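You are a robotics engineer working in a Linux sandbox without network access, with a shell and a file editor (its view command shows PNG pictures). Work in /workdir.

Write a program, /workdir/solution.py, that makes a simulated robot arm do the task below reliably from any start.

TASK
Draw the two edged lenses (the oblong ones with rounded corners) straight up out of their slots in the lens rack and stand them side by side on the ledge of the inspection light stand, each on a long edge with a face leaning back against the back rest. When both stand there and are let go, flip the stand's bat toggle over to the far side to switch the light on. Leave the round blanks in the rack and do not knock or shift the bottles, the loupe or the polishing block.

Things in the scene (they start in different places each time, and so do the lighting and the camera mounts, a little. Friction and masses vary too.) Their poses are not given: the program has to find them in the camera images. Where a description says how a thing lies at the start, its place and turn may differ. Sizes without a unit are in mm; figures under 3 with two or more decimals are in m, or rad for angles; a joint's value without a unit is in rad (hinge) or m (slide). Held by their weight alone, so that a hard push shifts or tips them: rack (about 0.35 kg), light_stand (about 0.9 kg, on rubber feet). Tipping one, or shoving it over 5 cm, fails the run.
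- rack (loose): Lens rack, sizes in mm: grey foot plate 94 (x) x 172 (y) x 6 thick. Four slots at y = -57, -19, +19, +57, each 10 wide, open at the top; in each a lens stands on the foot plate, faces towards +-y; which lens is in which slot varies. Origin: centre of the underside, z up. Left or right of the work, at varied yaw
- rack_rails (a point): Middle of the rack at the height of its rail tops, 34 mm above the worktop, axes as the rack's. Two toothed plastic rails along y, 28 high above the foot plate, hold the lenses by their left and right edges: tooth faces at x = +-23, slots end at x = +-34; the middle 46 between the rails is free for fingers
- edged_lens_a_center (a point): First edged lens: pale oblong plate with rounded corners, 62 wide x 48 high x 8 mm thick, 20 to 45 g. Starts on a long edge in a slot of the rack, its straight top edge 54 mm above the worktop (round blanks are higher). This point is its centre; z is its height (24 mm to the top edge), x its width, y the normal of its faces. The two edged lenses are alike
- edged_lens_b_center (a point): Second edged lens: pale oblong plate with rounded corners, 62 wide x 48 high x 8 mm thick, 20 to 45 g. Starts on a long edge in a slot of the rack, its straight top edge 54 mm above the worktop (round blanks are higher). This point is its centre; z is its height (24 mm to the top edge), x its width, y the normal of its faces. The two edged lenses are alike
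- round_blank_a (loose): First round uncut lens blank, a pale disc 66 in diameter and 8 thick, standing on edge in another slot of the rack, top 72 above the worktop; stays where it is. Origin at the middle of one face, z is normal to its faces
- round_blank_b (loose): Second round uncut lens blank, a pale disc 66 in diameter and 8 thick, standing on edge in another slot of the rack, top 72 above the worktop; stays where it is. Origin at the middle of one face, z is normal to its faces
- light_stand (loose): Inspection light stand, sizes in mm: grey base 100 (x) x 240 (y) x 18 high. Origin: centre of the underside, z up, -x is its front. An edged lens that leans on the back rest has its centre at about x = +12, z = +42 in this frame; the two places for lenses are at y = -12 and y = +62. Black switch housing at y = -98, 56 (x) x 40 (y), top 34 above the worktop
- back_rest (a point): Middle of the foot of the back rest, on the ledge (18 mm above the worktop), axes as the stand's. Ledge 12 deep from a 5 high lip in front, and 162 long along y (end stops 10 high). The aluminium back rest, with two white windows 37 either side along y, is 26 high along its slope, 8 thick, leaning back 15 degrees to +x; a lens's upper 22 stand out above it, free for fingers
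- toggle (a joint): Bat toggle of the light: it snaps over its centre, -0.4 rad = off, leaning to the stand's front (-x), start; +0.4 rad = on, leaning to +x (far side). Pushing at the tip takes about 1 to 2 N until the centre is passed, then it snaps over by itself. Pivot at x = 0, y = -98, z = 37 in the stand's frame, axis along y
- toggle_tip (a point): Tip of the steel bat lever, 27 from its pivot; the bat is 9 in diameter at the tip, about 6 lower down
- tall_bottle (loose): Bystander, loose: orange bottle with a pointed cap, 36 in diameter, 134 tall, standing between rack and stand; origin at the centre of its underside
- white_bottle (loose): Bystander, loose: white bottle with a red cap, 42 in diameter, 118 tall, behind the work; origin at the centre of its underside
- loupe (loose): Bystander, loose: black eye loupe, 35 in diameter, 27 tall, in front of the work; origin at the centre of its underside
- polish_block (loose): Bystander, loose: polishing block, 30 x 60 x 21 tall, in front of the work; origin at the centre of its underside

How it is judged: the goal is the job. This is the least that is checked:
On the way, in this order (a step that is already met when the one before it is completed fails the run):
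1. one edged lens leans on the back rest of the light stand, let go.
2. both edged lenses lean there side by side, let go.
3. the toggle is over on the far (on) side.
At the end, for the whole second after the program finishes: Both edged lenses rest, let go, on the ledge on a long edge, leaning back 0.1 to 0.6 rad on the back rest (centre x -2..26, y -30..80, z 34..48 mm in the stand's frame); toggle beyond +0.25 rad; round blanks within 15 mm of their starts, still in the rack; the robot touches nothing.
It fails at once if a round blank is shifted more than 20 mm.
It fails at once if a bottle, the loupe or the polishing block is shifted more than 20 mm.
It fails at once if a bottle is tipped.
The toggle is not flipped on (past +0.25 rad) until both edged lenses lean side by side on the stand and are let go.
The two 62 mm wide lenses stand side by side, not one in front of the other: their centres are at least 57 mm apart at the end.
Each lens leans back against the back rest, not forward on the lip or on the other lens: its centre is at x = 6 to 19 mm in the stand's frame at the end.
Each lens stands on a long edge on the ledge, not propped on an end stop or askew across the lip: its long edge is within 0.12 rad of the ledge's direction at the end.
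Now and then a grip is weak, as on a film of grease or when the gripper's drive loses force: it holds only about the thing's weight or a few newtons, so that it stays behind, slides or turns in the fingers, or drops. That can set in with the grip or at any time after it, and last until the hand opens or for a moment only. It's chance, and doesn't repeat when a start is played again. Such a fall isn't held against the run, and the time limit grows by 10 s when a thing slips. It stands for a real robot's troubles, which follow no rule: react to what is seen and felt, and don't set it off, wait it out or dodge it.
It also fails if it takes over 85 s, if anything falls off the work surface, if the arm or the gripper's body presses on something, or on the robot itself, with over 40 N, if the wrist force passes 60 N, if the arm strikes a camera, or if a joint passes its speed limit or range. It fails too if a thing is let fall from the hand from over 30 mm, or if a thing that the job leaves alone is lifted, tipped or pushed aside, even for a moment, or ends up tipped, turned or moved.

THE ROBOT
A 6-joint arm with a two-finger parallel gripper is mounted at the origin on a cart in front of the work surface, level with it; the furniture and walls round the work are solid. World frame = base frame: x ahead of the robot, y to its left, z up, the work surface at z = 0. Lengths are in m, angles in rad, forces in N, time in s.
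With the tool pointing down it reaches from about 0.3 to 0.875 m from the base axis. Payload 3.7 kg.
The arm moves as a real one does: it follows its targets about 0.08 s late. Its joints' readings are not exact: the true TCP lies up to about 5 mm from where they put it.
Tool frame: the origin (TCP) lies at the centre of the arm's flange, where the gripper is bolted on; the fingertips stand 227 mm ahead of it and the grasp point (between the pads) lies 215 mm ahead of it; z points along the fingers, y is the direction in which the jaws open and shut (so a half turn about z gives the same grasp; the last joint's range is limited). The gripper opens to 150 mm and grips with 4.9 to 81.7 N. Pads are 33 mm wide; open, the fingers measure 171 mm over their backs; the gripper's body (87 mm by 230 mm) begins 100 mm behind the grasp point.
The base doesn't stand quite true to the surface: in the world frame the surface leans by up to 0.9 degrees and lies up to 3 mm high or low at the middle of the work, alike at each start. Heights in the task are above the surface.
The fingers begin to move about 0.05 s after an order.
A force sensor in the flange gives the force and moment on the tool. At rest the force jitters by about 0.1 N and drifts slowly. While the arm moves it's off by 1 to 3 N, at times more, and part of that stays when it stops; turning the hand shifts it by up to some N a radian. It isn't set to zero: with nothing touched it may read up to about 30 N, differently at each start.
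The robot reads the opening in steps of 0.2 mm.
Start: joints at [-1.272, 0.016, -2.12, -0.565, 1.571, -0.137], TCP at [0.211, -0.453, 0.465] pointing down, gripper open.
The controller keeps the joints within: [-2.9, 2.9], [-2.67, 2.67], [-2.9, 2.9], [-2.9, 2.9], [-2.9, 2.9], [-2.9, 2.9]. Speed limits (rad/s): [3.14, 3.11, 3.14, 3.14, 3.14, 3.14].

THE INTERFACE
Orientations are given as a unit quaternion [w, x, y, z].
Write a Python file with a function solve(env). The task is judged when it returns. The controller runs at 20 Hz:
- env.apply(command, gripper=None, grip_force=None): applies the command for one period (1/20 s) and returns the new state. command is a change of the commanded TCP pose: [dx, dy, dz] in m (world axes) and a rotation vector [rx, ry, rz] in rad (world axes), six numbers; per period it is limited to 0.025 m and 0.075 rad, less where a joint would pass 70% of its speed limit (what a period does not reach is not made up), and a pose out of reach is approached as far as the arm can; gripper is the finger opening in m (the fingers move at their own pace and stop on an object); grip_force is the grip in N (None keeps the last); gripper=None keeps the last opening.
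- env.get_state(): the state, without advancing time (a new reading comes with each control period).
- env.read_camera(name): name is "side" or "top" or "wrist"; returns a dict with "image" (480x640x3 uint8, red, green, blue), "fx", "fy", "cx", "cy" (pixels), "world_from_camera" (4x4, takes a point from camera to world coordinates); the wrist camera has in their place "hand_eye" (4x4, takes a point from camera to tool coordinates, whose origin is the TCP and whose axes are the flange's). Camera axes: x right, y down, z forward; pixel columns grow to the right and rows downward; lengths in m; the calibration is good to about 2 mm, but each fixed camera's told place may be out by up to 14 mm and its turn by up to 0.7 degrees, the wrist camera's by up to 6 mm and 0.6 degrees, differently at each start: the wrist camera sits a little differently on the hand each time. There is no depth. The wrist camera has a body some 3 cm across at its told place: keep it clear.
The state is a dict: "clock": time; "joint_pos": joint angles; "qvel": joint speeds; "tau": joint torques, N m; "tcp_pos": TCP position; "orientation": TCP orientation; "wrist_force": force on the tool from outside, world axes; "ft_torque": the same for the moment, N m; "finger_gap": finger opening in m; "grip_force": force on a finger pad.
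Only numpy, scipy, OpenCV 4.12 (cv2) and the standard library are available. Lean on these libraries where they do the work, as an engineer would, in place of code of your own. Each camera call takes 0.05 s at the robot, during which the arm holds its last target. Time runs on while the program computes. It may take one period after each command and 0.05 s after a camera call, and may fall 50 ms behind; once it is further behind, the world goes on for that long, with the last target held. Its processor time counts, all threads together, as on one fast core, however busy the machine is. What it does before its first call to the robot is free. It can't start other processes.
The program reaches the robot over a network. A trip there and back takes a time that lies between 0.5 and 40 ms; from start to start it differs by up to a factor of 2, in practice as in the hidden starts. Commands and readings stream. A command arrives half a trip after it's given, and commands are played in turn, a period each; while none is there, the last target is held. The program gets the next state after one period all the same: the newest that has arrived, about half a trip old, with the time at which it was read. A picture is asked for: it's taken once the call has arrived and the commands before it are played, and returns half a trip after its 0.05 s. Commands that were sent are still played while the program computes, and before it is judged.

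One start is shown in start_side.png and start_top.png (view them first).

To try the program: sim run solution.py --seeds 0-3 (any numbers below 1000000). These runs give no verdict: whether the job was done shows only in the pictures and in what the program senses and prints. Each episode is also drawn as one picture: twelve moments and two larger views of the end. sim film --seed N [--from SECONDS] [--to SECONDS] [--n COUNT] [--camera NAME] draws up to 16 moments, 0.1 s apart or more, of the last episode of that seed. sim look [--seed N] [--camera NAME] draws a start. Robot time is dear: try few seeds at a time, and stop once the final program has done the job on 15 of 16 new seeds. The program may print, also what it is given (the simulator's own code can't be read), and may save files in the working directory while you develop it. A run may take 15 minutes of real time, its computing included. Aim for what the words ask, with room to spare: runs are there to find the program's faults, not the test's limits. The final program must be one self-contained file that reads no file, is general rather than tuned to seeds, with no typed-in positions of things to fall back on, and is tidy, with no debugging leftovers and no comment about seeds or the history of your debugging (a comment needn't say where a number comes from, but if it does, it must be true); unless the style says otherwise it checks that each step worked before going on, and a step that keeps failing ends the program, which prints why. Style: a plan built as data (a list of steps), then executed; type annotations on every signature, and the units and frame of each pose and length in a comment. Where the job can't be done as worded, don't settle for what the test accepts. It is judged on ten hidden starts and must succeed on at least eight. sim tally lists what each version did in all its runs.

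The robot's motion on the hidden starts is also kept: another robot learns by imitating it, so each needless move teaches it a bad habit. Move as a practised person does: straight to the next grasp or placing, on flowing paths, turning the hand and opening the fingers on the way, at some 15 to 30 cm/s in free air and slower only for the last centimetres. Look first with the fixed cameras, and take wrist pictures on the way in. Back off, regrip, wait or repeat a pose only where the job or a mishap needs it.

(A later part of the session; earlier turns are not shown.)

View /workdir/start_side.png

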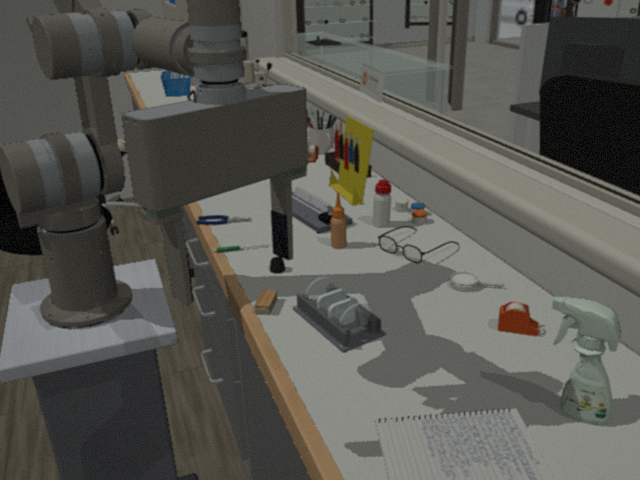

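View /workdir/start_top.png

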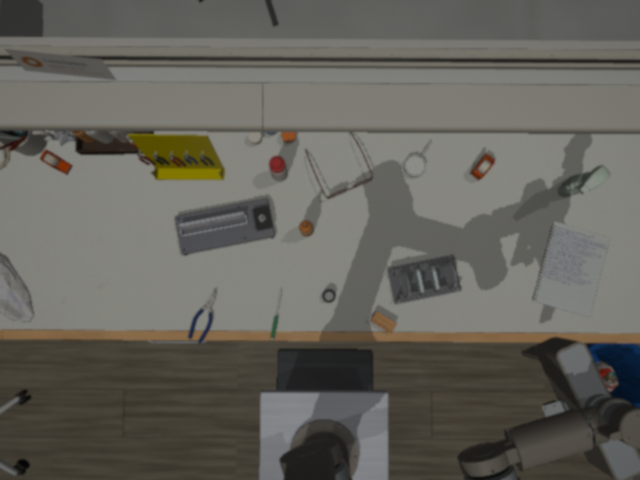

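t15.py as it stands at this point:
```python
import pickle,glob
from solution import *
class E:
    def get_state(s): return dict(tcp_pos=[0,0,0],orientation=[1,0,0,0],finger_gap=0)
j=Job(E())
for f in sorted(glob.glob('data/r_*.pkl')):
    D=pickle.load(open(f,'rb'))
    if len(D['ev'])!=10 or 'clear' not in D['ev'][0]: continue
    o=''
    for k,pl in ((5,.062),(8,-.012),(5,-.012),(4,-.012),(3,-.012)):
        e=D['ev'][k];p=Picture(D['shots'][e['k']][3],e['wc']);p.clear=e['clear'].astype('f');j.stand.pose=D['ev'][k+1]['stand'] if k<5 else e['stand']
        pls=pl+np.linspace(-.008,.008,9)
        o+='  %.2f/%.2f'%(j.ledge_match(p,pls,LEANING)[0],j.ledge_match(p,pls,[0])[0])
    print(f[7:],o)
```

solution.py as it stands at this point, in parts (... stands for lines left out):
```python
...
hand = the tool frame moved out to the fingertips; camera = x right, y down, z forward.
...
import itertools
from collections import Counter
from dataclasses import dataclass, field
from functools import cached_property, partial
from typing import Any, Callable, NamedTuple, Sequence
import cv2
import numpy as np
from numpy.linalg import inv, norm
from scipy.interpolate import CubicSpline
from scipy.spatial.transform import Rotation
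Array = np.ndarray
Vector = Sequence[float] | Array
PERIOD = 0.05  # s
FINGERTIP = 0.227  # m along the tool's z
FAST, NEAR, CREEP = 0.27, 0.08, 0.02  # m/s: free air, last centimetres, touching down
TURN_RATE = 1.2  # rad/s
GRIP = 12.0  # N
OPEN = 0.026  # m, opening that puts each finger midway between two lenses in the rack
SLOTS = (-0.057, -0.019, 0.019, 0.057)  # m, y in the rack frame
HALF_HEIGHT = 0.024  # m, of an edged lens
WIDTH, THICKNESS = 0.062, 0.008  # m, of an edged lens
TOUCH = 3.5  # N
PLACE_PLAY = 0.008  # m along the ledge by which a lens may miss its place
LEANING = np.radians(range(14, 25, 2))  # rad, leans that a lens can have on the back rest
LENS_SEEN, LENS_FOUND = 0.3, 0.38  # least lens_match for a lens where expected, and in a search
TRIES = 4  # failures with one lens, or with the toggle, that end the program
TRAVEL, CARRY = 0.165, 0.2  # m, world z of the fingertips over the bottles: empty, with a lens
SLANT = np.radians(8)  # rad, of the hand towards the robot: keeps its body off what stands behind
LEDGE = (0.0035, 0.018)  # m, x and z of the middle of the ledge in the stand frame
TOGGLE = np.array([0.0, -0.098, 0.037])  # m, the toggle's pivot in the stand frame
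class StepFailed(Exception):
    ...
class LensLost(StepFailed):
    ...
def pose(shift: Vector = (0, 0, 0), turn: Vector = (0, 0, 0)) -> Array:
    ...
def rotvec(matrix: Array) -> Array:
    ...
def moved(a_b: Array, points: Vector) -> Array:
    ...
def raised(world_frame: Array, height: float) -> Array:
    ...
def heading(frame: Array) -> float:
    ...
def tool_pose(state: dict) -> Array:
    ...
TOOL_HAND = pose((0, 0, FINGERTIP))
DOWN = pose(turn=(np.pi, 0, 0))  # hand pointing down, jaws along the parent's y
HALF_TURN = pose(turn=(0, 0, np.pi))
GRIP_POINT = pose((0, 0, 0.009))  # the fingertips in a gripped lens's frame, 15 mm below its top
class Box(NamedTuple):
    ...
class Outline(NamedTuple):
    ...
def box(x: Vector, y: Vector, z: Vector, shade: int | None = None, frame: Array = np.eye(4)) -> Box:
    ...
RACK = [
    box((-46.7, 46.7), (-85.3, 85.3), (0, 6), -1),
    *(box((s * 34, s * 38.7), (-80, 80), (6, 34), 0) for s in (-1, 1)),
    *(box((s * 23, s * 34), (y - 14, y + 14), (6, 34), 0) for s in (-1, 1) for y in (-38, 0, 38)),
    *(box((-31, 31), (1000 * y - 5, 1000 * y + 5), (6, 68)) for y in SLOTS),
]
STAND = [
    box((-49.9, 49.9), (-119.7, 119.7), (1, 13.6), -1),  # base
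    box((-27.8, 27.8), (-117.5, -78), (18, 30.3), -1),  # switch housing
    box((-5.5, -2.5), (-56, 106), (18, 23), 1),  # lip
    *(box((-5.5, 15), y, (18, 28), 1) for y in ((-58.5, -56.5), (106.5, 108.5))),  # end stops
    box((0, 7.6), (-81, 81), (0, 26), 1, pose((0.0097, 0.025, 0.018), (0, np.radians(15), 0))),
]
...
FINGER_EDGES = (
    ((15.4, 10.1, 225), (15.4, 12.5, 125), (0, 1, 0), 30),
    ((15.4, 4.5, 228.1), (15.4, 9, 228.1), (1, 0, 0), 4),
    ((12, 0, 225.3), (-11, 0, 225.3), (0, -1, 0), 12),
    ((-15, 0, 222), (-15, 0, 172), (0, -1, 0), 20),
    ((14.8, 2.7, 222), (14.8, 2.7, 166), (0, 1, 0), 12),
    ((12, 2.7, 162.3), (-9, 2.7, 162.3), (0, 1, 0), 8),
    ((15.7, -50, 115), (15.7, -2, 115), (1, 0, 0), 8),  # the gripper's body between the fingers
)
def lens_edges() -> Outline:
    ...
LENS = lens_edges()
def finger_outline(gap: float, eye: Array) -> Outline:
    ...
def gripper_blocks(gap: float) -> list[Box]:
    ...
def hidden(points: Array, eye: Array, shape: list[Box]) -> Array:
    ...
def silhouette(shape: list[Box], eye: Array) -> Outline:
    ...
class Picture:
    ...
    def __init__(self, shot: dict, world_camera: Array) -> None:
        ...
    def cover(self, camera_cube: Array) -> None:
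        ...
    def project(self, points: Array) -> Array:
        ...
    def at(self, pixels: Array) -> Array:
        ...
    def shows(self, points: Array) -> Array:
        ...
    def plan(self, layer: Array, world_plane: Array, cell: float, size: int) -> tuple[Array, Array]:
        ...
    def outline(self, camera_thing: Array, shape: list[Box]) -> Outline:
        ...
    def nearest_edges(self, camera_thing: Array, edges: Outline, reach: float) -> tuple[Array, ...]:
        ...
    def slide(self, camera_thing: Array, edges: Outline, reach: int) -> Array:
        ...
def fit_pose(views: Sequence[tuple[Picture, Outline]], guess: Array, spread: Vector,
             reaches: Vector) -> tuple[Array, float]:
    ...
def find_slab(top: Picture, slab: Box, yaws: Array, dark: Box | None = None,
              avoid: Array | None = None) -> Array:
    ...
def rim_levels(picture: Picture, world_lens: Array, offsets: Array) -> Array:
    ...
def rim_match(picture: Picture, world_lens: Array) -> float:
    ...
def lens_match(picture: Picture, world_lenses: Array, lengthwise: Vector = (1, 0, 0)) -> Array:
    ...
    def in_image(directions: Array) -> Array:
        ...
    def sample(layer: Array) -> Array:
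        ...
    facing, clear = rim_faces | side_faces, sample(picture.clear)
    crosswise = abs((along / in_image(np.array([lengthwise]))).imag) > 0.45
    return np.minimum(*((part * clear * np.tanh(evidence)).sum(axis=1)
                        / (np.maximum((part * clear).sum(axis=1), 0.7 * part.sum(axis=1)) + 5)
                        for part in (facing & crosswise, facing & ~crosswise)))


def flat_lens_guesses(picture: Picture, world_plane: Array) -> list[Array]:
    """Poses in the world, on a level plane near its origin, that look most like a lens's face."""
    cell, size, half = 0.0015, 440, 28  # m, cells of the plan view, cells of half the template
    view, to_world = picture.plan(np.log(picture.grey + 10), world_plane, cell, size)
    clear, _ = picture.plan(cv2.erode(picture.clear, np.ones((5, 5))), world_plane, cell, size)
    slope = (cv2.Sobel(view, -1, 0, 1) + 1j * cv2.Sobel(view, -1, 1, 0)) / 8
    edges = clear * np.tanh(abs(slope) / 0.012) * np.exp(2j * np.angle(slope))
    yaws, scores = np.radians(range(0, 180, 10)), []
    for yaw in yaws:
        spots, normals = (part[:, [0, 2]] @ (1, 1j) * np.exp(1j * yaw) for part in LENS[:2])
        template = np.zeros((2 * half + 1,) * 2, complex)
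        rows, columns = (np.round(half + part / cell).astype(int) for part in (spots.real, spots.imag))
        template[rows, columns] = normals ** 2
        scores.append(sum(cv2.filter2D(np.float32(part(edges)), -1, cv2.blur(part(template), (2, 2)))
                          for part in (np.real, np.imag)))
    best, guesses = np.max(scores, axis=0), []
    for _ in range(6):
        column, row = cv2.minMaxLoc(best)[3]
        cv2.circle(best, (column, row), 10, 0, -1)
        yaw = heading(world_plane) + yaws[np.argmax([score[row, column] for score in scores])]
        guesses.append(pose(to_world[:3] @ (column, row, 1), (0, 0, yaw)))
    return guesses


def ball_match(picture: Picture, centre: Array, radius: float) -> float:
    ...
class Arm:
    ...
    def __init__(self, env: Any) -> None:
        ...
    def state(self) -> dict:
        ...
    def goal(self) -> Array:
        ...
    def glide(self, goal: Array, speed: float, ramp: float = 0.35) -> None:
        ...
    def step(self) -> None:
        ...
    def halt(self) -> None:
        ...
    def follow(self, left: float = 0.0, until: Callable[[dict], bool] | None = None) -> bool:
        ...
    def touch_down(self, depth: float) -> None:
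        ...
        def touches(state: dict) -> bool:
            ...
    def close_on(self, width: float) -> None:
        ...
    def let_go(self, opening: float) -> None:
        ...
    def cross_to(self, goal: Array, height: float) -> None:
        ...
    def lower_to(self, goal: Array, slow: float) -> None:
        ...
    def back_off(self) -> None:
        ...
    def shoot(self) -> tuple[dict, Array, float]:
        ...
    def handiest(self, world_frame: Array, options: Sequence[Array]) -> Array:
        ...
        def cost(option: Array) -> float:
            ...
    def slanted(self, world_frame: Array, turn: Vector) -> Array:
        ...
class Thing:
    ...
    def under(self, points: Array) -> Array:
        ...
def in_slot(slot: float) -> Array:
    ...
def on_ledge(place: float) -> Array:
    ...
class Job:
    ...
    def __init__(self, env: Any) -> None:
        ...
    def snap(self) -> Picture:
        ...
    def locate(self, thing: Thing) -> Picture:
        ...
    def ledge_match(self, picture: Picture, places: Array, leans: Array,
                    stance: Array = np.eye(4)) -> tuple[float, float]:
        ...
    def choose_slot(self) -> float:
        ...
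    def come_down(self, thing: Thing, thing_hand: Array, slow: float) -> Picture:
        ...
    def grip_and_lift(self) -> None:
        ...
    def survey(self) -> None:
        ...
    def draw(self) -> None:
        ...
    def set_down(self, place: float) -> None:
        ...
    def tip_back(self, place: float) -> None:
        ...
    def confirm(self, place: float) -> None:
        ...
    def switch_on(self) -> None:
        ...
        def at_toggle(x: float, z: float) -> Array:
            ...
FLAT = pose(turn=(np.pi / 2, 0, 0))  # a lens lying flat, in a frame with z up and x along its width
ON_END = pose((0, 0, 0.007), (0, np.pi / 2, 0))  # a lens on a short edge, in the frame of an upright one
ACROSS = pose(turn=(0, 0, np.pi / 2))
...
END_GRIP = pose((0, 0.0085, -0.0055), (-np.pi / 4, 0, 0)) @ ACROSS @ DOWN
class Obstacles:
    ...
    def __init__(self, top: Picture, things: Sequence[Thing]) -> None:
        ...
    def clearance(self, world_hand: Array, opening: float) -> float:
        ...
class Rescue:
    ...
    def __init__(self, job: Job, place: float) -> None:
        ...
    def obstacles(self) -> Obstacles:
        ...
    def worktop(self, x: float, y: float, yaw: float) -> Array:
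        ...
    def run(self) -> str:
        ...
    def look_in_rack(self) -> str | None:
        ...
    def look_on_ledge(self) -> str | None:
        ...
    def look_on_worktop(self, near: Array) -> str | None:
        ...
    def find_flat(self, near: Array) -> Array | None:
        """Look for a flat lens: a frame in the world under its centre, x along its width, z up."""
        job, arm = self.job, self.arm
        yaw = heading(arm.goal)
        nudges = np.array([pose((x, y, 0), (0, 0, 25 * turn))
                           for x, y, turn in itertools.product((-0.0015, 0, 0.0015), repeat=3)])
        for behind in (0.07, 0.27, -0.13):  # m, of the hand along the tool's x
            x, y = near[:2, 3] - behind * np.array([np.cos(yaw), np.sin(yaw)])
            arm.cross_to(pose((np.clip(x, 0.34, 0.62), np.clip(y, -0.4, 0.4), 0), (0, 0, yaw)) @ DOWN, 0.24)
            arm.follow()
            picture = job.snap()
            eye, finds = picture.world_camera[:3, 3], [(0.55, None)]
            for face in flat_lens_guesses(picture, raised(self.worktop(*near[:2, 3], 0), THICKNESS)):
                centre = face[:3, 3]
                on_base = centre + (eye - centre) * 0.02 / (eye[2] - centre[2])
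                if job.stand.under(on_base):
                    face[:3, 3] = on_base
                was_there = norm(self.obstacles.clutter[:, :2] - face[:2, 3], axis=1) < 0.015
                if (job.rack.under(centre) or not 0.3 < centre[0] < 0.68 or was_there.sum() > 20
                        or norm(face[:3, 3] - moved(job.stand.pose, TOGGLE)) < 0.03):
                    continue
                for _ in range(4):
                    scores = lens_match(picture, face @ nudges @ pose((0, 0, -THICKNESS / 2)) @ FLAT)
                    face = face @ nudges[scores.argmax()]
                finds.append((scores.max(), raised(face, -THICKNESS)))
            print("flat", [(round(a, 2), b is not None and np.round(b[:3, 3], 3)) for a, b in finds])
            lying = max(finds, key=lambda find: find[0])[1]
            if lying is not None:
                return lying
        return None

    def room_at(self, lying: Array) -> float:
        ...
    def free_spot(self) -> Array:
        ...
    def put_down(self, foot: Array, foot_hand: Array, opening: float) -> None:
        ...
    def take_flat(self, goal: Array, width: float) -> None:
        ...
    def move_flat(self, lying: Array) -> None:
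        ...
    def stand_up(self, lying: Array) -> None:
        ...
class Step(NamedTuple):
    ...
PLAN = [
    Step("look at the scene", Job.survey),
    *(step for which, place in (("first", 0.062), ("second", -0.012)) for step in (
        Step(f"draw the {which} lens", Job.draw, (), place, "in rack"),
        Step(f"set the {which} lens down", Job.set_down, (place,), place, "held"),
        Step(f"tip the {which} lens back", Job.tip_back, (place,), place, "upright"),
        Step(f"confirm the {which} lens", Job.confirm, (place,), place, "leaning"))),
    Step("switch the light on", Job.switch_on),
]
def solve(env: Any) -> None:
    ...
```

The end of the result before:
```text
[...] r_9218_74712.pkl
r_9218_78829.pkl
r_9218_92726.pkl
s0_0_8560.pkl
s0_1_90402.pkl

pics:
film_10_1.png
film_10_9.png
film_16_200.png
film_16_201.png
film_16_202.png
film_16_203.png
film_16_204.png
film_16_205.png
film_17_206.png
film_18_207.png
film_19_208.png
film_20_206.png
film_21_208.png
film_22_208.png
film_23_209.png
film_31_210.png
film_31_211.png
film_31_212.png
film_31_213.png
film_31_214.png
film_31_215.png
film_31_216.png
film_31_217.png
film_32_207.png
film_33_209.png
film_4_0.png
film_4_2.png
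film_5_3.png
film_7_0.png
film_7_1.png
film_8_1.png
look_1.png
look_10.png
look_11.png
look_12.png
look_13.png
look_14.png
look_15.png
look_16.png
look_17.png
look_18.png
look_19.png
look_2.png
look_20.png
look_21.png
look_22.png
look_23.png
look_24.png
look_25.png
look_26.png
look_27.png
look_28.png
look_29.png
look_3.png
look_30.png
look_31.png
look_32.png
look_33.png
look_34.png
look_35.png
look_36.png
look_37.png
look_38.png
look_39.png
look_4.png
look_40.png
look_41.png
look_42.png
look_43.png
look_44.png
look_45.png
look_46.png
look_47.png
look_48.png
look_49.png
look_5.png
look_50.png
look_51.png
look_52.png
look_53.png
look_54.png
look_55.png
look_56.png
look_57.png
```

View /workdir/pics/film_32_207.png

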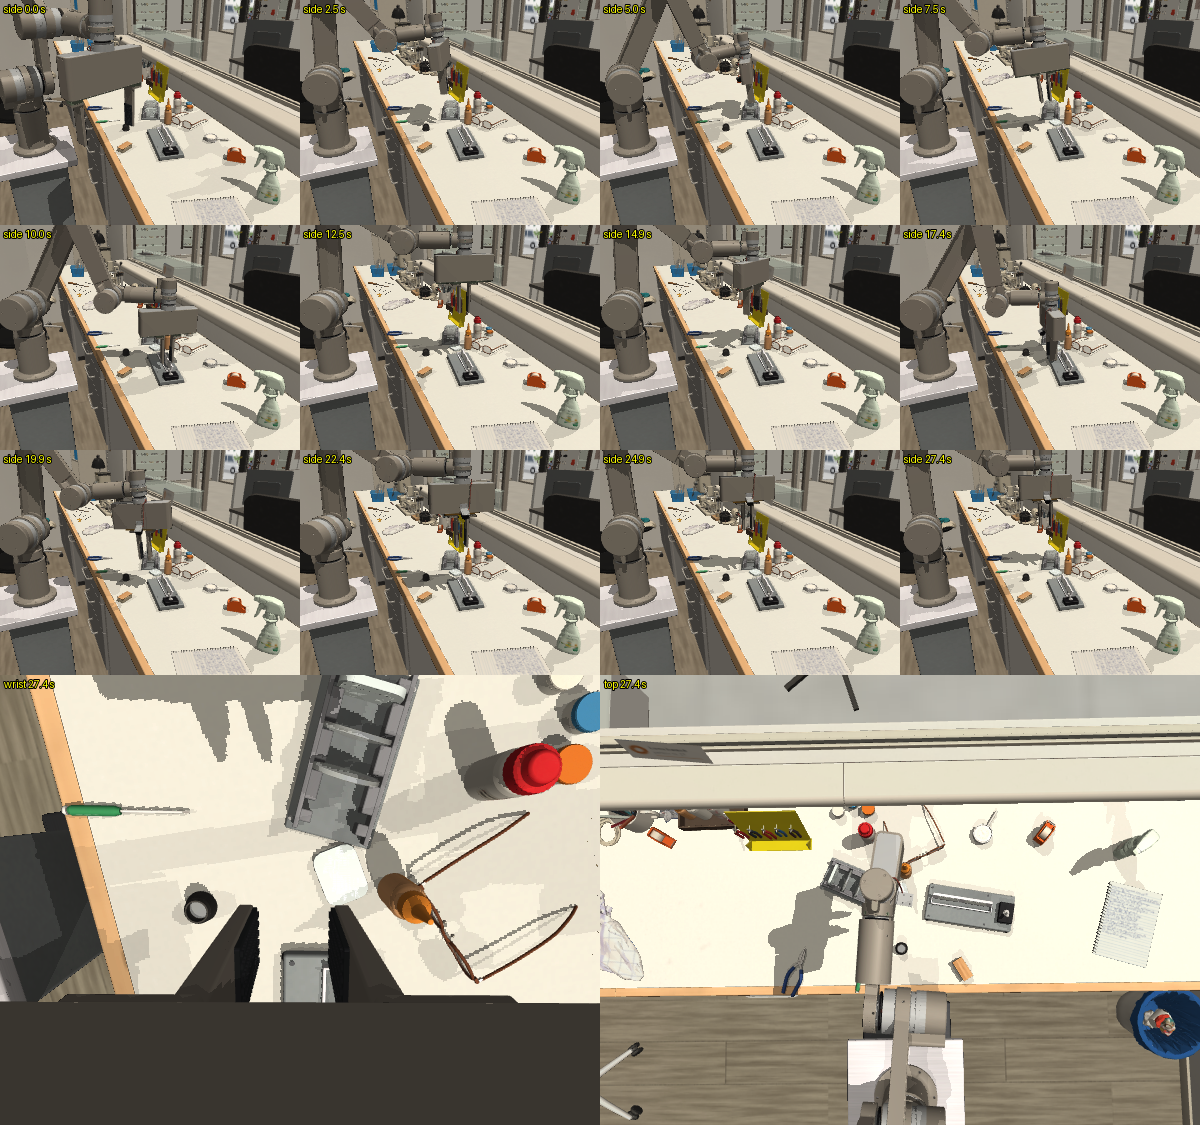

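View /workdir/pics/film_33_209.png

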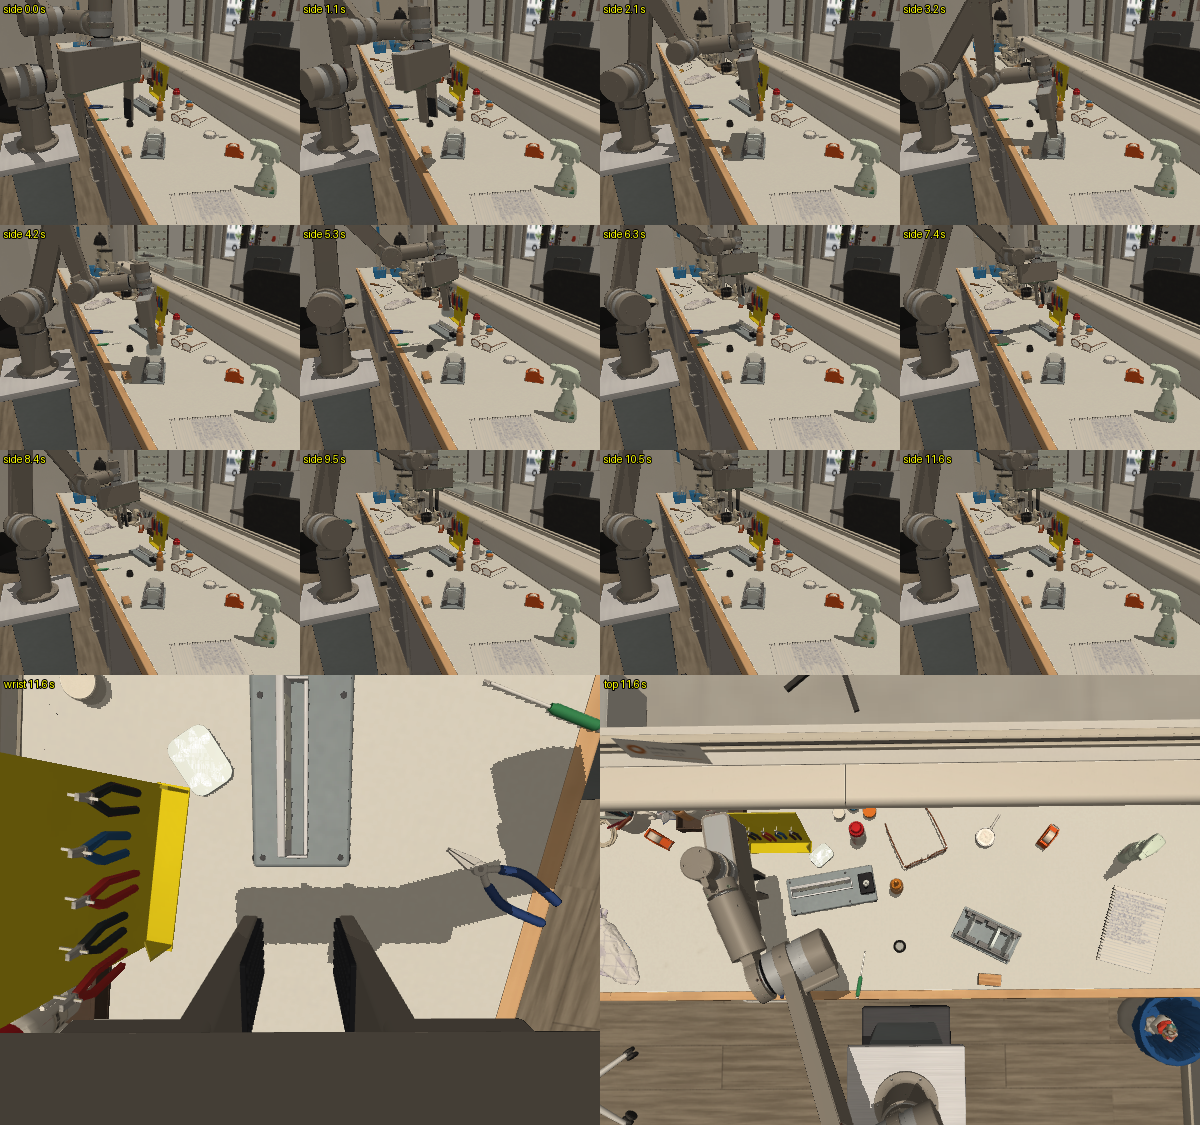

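```bash
cd /workdir && cat > t17.py <<'E'
import pickle,glob,time
from solution import *
import solution as S
class E:
    def get_state(s): return dict(tcp_pos=[.5,0,.4],orientation=[0,1,0,0],finger_gap=0,joint_pos=np.zeros(6))
def pallor(p,wl):
    C=inv(p.world_camera)@wl
    def lv(k,q):
        pts=moved(C,np.vstack([LENS.points*(s,0,s) for s in k]));pts=pts[p.shows(pts)]
        return np.percentile(np.log(p.at(p.project(pts)[None])+10),q) if len(pts) else np.nan
    return lv((.3,.55,.8),15)-lv((1.3,),50), lv((.3,.55,.8),85)-lv((.3,.55,.8),15)
for r in ('9218_78829','7371_41143','4550_67440','4550_30096','7371_72318','4058_16944','1899_12641','2979_9644'):
  D=pickle.load(open(f'data/r_{r}.pkl','rb'));j=Job(E());j.rack.pose=D['rack'];j.stand.pose=D['stand']
  for k in range(3,len(D['ev'])):
    e=D['ev'][k];p=Picture(D['shots'][e['k']][3],e['wc']);p.clear=e['clear'].astype('f')
    if e['wc'][2,3]<.33: continue
    R=Rescue(j,.062)
    nudges = np.array([pose((x, y, 0), (0, 0, 25 * turn)) for x, y, turn in itertools.product((-0.0015, 0, 0.0015), repeat=3)])
    eye=p.world_camera[:3,3];o=[]
    for face in flat_lens_guesses(p, raised(R.worktop(*eye[:2], 0), THICKNESS)):
        centre = face[:3, 3]
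        on_base = centre + (eye - centre) * 0.02 / (eye[2] - centre[2])
        if j.stand.under(on_base): face[:3, 3] = on_base
        for _ in range(4):
            scores = lens_match(p, face @ nudges @ pose((0, 0, -THICKNESS / 2)) @ FLAT)
            face = face @ nudges[scores.argmax()]
        if scores.max()>.45: o.append((round(scores.max(),2),np.round(face[:3,3],3).tolist(),np.round(pallor(p,face@FLAT),2).tolist()))
    print(r,k,round(e['t'],1));[print('     ',x) for x in o]
E
python3 t17.py
```

```text
9218_78829 3 7.0
      (np.float64(0.54), [0.544, -0.389, 0.025], [-1.5499999523162842, 0.44999998807907104])
9218_78829 5 9.7
      (np.float64(0.48), [0.471, -0.28, 0.024], [-0.46000000834465027, 0.4699999988079071])
      (np.float64(0.7), [0.546, -0.389, 0.024], [-1.350000023841858, 1.0700000524520874])
9218_78829 6 11.8
      (np.float64(0.55), [0.733, 0.133, 0.009], [-1.4500000476837158, 0.5799999833106995])
      (np.float64(0.64), [0.744, 0.131, 0.009], [-1.2000000476837158, 0.36000001430511475])
      (np.float64(0.53), [0.573, 0.196, 0.009], [-0.5299999713897705, 0.5600000023841858])
      (np.float64(0.48), [0.602, 0.105, 0.009], [-0.3199999928474426, 0.23000000417232513])
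9218_78829 7 12.7
      (np.float64(0.55), [0.733, 0.133, 0.009], [-1.4600000381469727, 0.5699999928474426])
      (np.float64(0.52), [0.57, 0.189, 0.009], [-0.5299999713897705, 0.7200000286102295])
      (np.float64(0.6), [0.747, 0.128, 0.009], [-1.1299999952316284, 0.8700000047683716])
9218_78829 8 14.9
      (np.float64(0.5), [0.256, -0.251, 0.004], [-0.6399999856948853, 0.20000000298023224])
9218_78829 9 15.8
9218_78829 10 17.9
      (np.float64(0.51), [0.728, 0.134, 0.009], [-1.4700000286102295, 0.6200000047683716])
      (np.float64(0.67), [0.745, 0.129, 0.009], [-1.149999976158142, 0.28999999165534973])
      (np.float64(0.5), [0.573, 0.19, 0.009], [-0.5299999713897705, 0.5899999737739563])
7371_41143 3 6.2
      (np.float64(0.59), [0.588, 0.102, 0.028], [-1.1699999570846558, 1.2000000476837158])
      (np.float64(0.58), [0.762, 0.119, 0.008], [-1.1799999475479126, 0.6600000262260437])
      (np.float64(0.53), [0.787, 0.103, 0.008], [-1.0399999618530273, 0.6399999856948853])
      (np.float64(0.51), [0.31, 0.109, 0.008], [-1.100000023841858, 0.5400000214576721])
      (np.float64(0.53), [0.818, 0.129, 0.008], [-0.33000001311302185, 0.6200000047683716])
7371_41143 4 8.1
      (np.float64(0.84), [0.542, 0.214, 0.028], [0.46000000834465027, 0.07999999821186066])
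      (np.float64(0.78), [0.588, 0.104, 0.028], [-1.5399999618530273, 1.7699999809265137])
      (np.float64(0.61), [0.53, 0.267, 0.028], [-0.019999999552965164, 0.029999999329447746])
7371_41143 5 10.2
      (np.float64(0.64), [0.43, -0.27, 0.004], [-0.5099999904632568, 0.4300000071525574])
      (np.float64(0.6), [0.413, -0.261, 0.004], [-0.28999999165534973, 0.44999998807907104])
      (np.float64(0.57), [0.437, -0.259, 0.004], [-0.17000000178813934, 0.3199999928474426])
7371_41143 6 11.2
      (np.float64(0.64), [0.43, -0.271, 0.004], [-0.7099999785423279, 0.4399999976158142])
      (np.float64(0.62), [0.436, -0.257, 0.004], [-0.1899999976158142, 0.3199999928474426])
      (np.float64(0.54), [0.413, -0.265, 0.004], [-0.38999998569488525, 0.44999998807907104])
      (np.float64(0.46), [0.486, -0.176, 0.004], [-0.4300000071525574, 0.4399999976158142])
      (np.float64(0.54), [0.697, -0.075, 0.004], [-0.4699999988079071, 0.47999998927116394])
7371_41143 7 13.3
      (np.float64(0.84), [0.543, 0.213, 0.028], [0.4399999976158142, 0.05000000074505806])
      (np.float64(0.48), [0.552, 0.159, 0.028], [-0.009999999776482582, 0.029999999329447746])
      (np.float64(0.65), [0.531, 0.267, 0.028], [-0.009999999776482582, 0.03999999910593033])
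      (np.float64(0.71), [0.589, 0.105, 0.028], [-1.7100000381469727, 1.3799999952316284])
7371_41143 8 14.3
      (np.float64(0.84), [0.543, 0.214, 0.028], [0.4399999976158142, 0.07999999821186066])
      (np.float64(0.61), [0.53, 0.267, 0.028], [-0.019999999552965164, 0.03999999910593033])
      (np.float64(0.71), [0.589, 0.104, 0.028], [-1.5, 1.5800000429153442])
7371_41143 9 16.4
      (np.float64(0.66), [0.431, -0.27, 0.004], [-0.5400000214576721, 0.4399999976158142])
      (np.float64(0.46), [0.417, -0.263, 0.004], [-0.25, 0.4399999976158142])
      (np.float64(0.57), [0.437, -0.258, 0.004], [-0.18000000715255737, 0.3100000023841858])
      (np.float64(0.48), [0.486, -0.176, 0.004], [-0.5299999713897705, 0.36000001430511475])
      (np.float64(0.54), [0.698, -0.074, 0.004], [-0.4099999964237213, 0.41999998688697815])
4550_67440 3 6.4
      (np.float64(0.67), [0.718, -0.225, 0.008], [-0.10000000149011612, 0.1599999964237213])
      (np.float64(0.56), [0.623, 0.003, 0.008], [-0.3100000023841858, 0.6200000047683716])
      (np.float64(0.54), [0.495, -0.276, 0.028], [-1.809999942779541, 1.190000057220459])
4550_67440 4 6.9
      (np.float64(0.63), [0.496, -0.279, 0.028], [-1.6299999952316284, 1.159999966621399])
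      (np.float64(0.7), [0.718, -0.225, 0.008], [-0.2800000011920929, 0.33000001311302185])
      (np.float64(0.46), [0.341, -0.164, 0.008], [-0.5099999904632568, 0.2199999988079071])
4550_30096 3 6.3
      (np.float64(0.66), [0.712, -0.22, 0.008], [-0.12999999523162842, 0.1899999976158142])
      (np.float64(0.64), [0.493, -0.277, 0.028], [-1.809999942779541, 1.4700000286102295])
4550_30096 4 7.8
      (np.float64(0.48), [0.252, -0.202, 0.008], [-0.029999999329447746, 0.10000000149011612])
      (np.float64(0.55), [0.244, -0.118, 0.008], [-0.4000000059604645, 0.05000000074505806])
4550_30096 6 12.1
      (np.float64(0.74), [0.49, -0.277, 0.028], [-1.440000057220459, 1.1200000047683716])
      (np.float64(0.63), [0.708, -0.218, 0.008], [-0.4399999976158142, 0.49000000953674316])
      (np.float64(0.47), [0.251, -0.121, 0.008], [-0.44999998807907104, 0.07000000029802322])
4550_30096 7 13.6
      (np.float64(0.57), [0.551, 0.016, 0.009], [0.15000000596046448, 0.019999999552965164])
      (np.float64(0.57), [0.747, 0.121, 0.009], [-1.2799999713897705, 0.6600000262260437])
      (np.float64(0.67), [0.495, -0.094, 0.029], [-0.03999999910593033, 0.14000000059604645])
      (np.float64(0.49), [0.753, 0.134, 0.009], [-0.8199999928474426, 1.4199999570846558])
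4550_30096 8 20.5
      (np.float64(0.51), [0.253, -0.231, 0.008], [-0.019999999552965164, 0.10000000149011612])
      (np.float64(0.54), [0.344, -0.154, 0.008], [-0.4099999964237213, 0.20999999344348907])
      (np.float64(0.59), [0.252, -0.087, 0.008], [-0.4300000071525574, 0.03999999910593033])
4550_30096 9 21.5
      (np.float64(0.5), [0.261, -0.071, 0.008], [-0.44999998807907104, 0.11999999731779099])
      (np.float64(0.65), [0.72, -0.209, 0.008], [-0.5199999809265137, 0.6299999952316284])
      (np.float64(0.46), [0.17, -0.238, 0.008], [-0.05000000074505806, 0.12999999523162842])
      (np.float64(0.46), [0.263, -0.094, 0.008], [-0.7200000286102295, 0.3799999952316284])
4550_30096 10 23.0
      (np.float64(0.88), [0.496, -0.269, 0.027], [-1.3799999952316284, 1.2100000381469727])
      (np.float64(0.54), [0.476, -0.268, 0.027], [-1.7000000476837158, 1.2799999713897705])
      (np.float64(0.65), [0.255, -0.223, 0.007], [-0.4099999964237213, 0.05999999865889549])
      (np.float64(0.56), [0.531, -0.203, 0.027], [-0.30000001192092896, 0.4399999976158142])
4550_30096 11 25.2
      (np.float64(0.7), [0.559, 0.026, 0.009], [0.18000000715255737, 0.009999999776482582])
      (np.float64(0.49), [0.763, 0.107, 0.009], [-1.5800000429153442, 0.7699999809265137])
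      (np.float64(0.65), [0.574, 0.149, 0.009], [-0.5, 0.7200000286102295])
      (np.float64(0.47), [0.608, 0.183, 0.009], [-0.7300000190734863, 0.7200000286102295])
      (np.float64(0.79), [0.503, -0.074, 0.029], [-0.4699999988079071, 0.1899999976158142])
7371_72318 3 6.1
      (np.float64(0.6), [0.588, 0.102, 0.028], [-1.2000000476837158, 1.2400000095367432])
      (np.float64(0.54), [0.762, 0.12, 0.008], [-1.2799999713897705, 0.6399999856948853])
      (np.float64(0.58), [0.791, 0.107, 0.008], [-1.0199999809265137, 0.6200000047683716])
      (np.float64(0.45), [0.311, 0.11, 0.008], [-1.2100000381469727, 0.6200000047683716])
      (np.float64(0.52), [0.818, 0.129, 0.008], [-0.3400000035762787, 0.6200000047683716])
7371_72318 4 8.0
      (np.float64(0.62), [0.668, 0.235, 0.007], [0.009999999776482582, 0.10999999940395355])
      (np.float64(0.77), [0.588, 0.104, 0.027], [-1.5499999523162842, 1.7699999809265137])
7371_72318 5 9.3
      (np.float64(0.78), [0.668, 0.234, 0.009], [0.12999999523162842, 0.05000000074505806])
      (np.float64(0.46), [0.529, 0.283, 0.029], [-0.36000001430511475, 0.029999999329447746])
4058_16944 3 5.8
      (np.float64(0.57), [0.541, 0.03, 0.027], [-0.8799999952316284, 0.800000011920929])
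      (np.float64(0.79), [0.736, 0.165, 0.007], [-1.4700000286102295, 0.550000011920929])
      (np.float64(0.51), [0.689, 0.144, 0.007], [-0.8399999737739563, 0.33000001311302185])
1899_12641 3 6.4
      (np.float64(0.68), [0.533, 0.112, 0.006], [0.27000001072883606, 0.029999999329447746])
      (np.float64(0.52), [0.536, 0.063, 0.006], [-0.6000000238418579, 0.4000000059604645])
      (np.float64(0.64), [0.714, -0.222, 0.006], [-0.019999999552965164, 0.05999999865889549])
      (np.float64(0.47), [0.529, 0.093, 0.006], [-0.07000000029802322, 0.14000000059604645])
2979_9644 3 6.7
      (np.float64(0.49), [0.484, 0.057, 0.006], [-1.25, 0.7300000190734863])
      (np.float64(0.49), [0.431, -0.074, 0.006], [0.3499999940395355, 0.009999999776482582])
      (np.float64(0.46), [0.372, -0.06, 0.006], [-1.6200000047683716, 1.6200000047683716])
```

```bash
cd /workdir && python3 - <<'E'
s=open('solution.py').read()
s=s.replace('''def flat_lens_guesses(''','''def pallor(picture: Picture, world_lens: Array) -> float:
    """By how much (log grey) nearly all of a lens's face is paler than what surrounds it."""
    camera_lens = inv(picture.world_camera) @ world_lens
    rings = (moved(camera_lens, np.vstack([LENS.points * (scale, 0, scale) for scale in scales]))
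             for scales in ((0.3, 0.55, 0.8), (1.3,)))
    inside, outside = (np.log(picture.at(picture.project(ring)[None])[0] + 10)[picture.shows(ring)]
                       for ring in rings)
    if min(len(inside), len(outside)) < 20:
        return 0.0
    return float(np.percentile(inside, 15) - np.median(outside))


def flat_lens_guesses(''')
old=s[s.index("            eye, finds = picture.world_camera[:3, 3], [(0.55, None)]"):s.index("            lying = max(finds")]
s=s.replace(old,'''            eye, finds = picture.world_camera[:3, 3], [(LENS_FOUND, None)]
            for face in flat_lens_guesses(picture, raised(self.worktop(*near[:2, 3], 0), THICKNESS)):
                centre = face[:3, 3]
                on_base = centre + (eye - centre) * 0.02 / (eye[2] - centre[2])
                if job.stand.under(on_base):
                    face[:3, 3] = on_base
                for _ in range(4):
                    scores = lens_match(picture, face @ nudges @ pose((0, 0, -THICKNESS / 2)) @ FLAT)
                    face = face @ nudges[scores.argmax()]
                if pallor(picture, face @ FLAT) > 0.04:
                    finds.append((scores.max(), raised(face, -THICKNESS)))
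''')
open('solution.py','w').write(s)
E
cat > t18.py <<'E'
import pickle,glob
from solution import *
class E:
    def get_state(s): return dict(tcp_pos=[.5,0,.4],orientation=[0,1,0,0],finger_gap=0,joint_pos=np.zeros(6))
j=Job(E())
def best(p,places,leans,stance=np.eye(4)):
    foot = pose((0, -0.004, -HALF_HEIGHT))
    tips = np.array([foot @ pose((0, slip, 0), (lean, 0, 0)) @ inv(foot) @ stance for lean in leans for slip in (-0.002, 0, 0.002)])
    L = (j.stand.pose @ np.array([on_ledge(place) for place in places])[:, None] @ tips).reshape(-1,4,4)
    s=lens_match(p,L,stance[0,:3]);k=s.argmax()
    return '%.2f@%.3f p%.2f'%(s[k],places[k//len(tips)],pallor(p,L[k]))
for f in sorted(glob.glob('data/r_*.pkl')):
    D=pickle.load(open(f,'rb'))
    if 'ev' not in D or not D['ev'] or 'clear' not in D['ev'][0]: continue
    print(f,len(D['ev']))
    for k in ((5,) if len(D['ev'])==10 else range(3,len(D['ev']))):
        e=D['ev'][k];p=Picture(D['shots'][e['k']][3],e['wc']);p.clear=e['clear'].astype('f');j.stand.pose=D['ev'][min(k+1,len(D['ev'])-1)]['stand']
        if norm((e['wc']-j.stand.pose)[:2,3])>.2: continue
        pl=np.arange(-.032,.083,.002)
        print('   ',k,best(p,pl,LEANING),'|',best(p,pl,[0]),'|',best(p,pl,np.r_[0,LEANING],ON_END))
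E
python3 t18.py
```

```text
data/r_0941_96617.pkl 10
    5 0.54@0.062 p0.00 | 0.54@0.008 p-0.01 | 0.38@-0.002 p-0.01
data/r_1866_12656.pkl 4
data/r_1866_22329.pkl 12
    5 0.35@0.072 p-0.00 | 0.32@0.006 p-0.01 | 0.43@0.080 p-0.01
    6 0.18@-0.020 p-0.01 | 0.24@-0.014 p-0.00 | 0.33@-0.006 p-0.00
    7 0.47@0.064 p-0.02 | 0.54@0.014 p-0.01 | 0.57@-0.014 p-0.00
    9 0.39@-0.026 p-0.06 | 0.00@-0.024 p0.03 | 0.41@-0.032 p-0.05
    10 0.53@-0.012 p-0.02 | 0.17@0.004 p0.00 | 0.32@-0.022 p-0.04
    11 0.07@-0.032 p0.00 | 0.03@-0.032 p0.00 | 0.01@-0.032 p0.00
data/r_1899_12641.pkl 10
    5 0.56@0.062 p0.07 | 0.34@0.074 p0.01 | 0.44@0.070 p0.01
data/r_2702_34576.pkl 8
    3 0.53@0.078 p-0.23 | 0.46@-0.002 p-0.27 | 0.49@0.008 p-0.26
    4 0.27@0.056 p-0.39 | 0.56@-0.018 p-0.00 | 0.66@-0.010 p-0.00
    5 0.52@0.060 p-0.03 | 0.53@0.014 p-0.43 | 0.64@0.008 p-0.12
data/r_2922_58508.pkl 10
    5 0.61@0.062 p-0.05 | 0.15@0.074 p0.01 | 0.41@0.068 p0.00
data/r_2979_9644.pkl 10
    5 0.58@0.062 p-0.14 | 0.17@0.070 p-0.12 | 0.43@0.070 p-0.14
data/r_3319_87564.pkl 10
    5 0.56@0.062 p-0.30 | 0.19@0.050 p0.00 | 0.48@0.068 p-0.32
data/r_4046_95902.pkl 10
    5 0.62@0.062 p-0.08 | 0.50@0.010 p-0.01 | 0.58@0.004 p-0.01
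data/r_4058_16944.pkl 10
    5 0.57@0.062 p-0.30 | 0.58@0.014 p-0.15 | 0.68@0.008 p0.01
data/r_4229_14514.pkl 10
    5 0.43@0.078 p0.21 | 0.16@0.072 p-0.02 | 0.33@0.068 p0.01
data/r_4550_30096.pkl 12
    3 0.21@0.066 p-0.27 | 0.57@0.004 p-0.02 | 0.57@0.078 p0.01
    4 0.39@-0.022 p-0.36 | 0.25@0.048 p-0.37 | 0.10@0.056 p-0.36
    5 0.39@-0.028 p-0.20 | 0.17@-0.018 p-0.01 | 0.22@-0.014 p-0.02
    6 0.36@-0.024 p-0.37 | 0.55@0.024 p-0.01 | 0.66@0.018 p-0.00
    7 0.53@0.082 p-0.17 | 0.17@0.068 p-0.05 | 0.17@0.082 p-0.03
    8 0.06@0.072 p-0.39 | 0.15@0.002 p-0.41 | 0.06@-0.006 p-0.41
    9 0.22@0.076 p-0.32 | 0.36@-0.014 p-0.80 | 0.46@-0.008 p-0.47
    10 0.58@-0.030 p-0.34 | 0.51@-0.022 p0.03 | 0.40@-0.020 p-0.24
data/r_4550_67440.pkl 5
    3 0.12@0.082 p-0.34 | 0.58@0.000 p-0.01 | 0.66@0.004 p-0.01
    4 0.22@0.064 p-0.26 | 0.59@0.014 p-0.02 | 0.65@0.020 p-0.00
data/r_6642_48023.pkl 10
    5 0.52@0.062 p0.03 | 0.16@0.072 p-0.05 | 0.50@0.068 p0.06
data/r_6909_58389.pkl 10
    5 0.57@0.062 p-0.05 | 0.28@0.072 p-0.58 | 0.38@0.070 p-0.01
data/r_7371_41143.pkl 10
data/r_7371_72318.pkl 6
    3 0.46@-0.026 p-0.35 | 0.44@-0.026 p-0.00 | 0.47@-0.032 p-0.01
    4 0.15@-0.024 p-0.33 | 0.26@-0.024 p-0.33 | 0.12@-0.028 p-0.35
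    5 0.37@0.072 p-0.32 | 0.41@0.022 p-0.01 | 0.38@0.026 p-0.01
data/r_7970_98393.pkl 10
    5 0.46@0.062 p-0.19 | 0.16@0.050 p0.00 | 0.28@0.070 p-0.12
data/r_8925_10907.pkl 10
    5 0.45@0.062 p-0.05 | 0.16@0.048 p0.00 | 0.33@0.070 p0.02
data/r_9122_87193.pkl 10
    5 0.47@0.062 p-0.31 | 0.47@0.012 p-0.03 | 0.49@-0.018 p-0.00
data/r_9218_74712.pkl 6
    3 0.35@0.074 p-0.37 | 0.38@0.042 p0.01 | 0.33@0.080 p-0.19
    4 0.32@-0.004 p-0.10 | 0.23@0.020 p-0.45 | 0.35@-0.004 p0.01
    5 0.50@0.052 p-0.21 | 0.30@0.060 p-0.02 | 0.60@0.046 p-0.11
data/r_9218_78829.pkl 11
    3 0.40@0.042 p0.01 | 0.36@0.042 p0.02 | 0.49@0.048 p-0.02
    4 0.11@0.000 p-0.14 | 0.43@-0.016 p0.02 | 0.56@-0.010 p0.02
    5 0.20@-0.024 p-0.37 | 0.31@-0.024 p-0.37 | 0.48@0.004 p-0.32
    8 0.17@-0.024 p-0.37 | 0.28@-0.024 p-0.37 | 0.45@0.004 p-0.32
    9 0.20@-0.024 p-0.38 | 0.26@-0.024 p-0.35 | 0.42@0.004 p-0.33
data/r_9218_92726.pkl 11
    3 0.39@0.042 p0.01 | 0.39@0.042 p0.02 | 0.50@0.048 p-0.03
    4 0.20@0.040 p-0.37 | 0.31@-0.004 p-0.00 | 0.27@-0.004 p-0.06
    5 0.40@0.032 p-0.30 | 0.60@0.016 p-0.40 | 0.59@0.010 p-0.35
    6 0.37@0.048 p-0.08 | 0.35@-0.012 p-0.04 | 0.34@0.052 p-0.07
    7 0.31@0.030 p-0.30 | 0.55@0.016 p-0.38 | 0.49@-0.018 p-0.06
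    8 0.41@0.062 p-0.00 | 0.33@-0.010 p-0.02 | 0.32@0.054 p-0.02
    9 0.31@0.030 p-0.30 | 0.57@0.016 p-0.36 | 0.52@-0.018 p-0.07
    10 0.41@0.062 p-0.00 | 0.34@-0.008 p-0.04 | 0.38@-0.014 p-0.02
```

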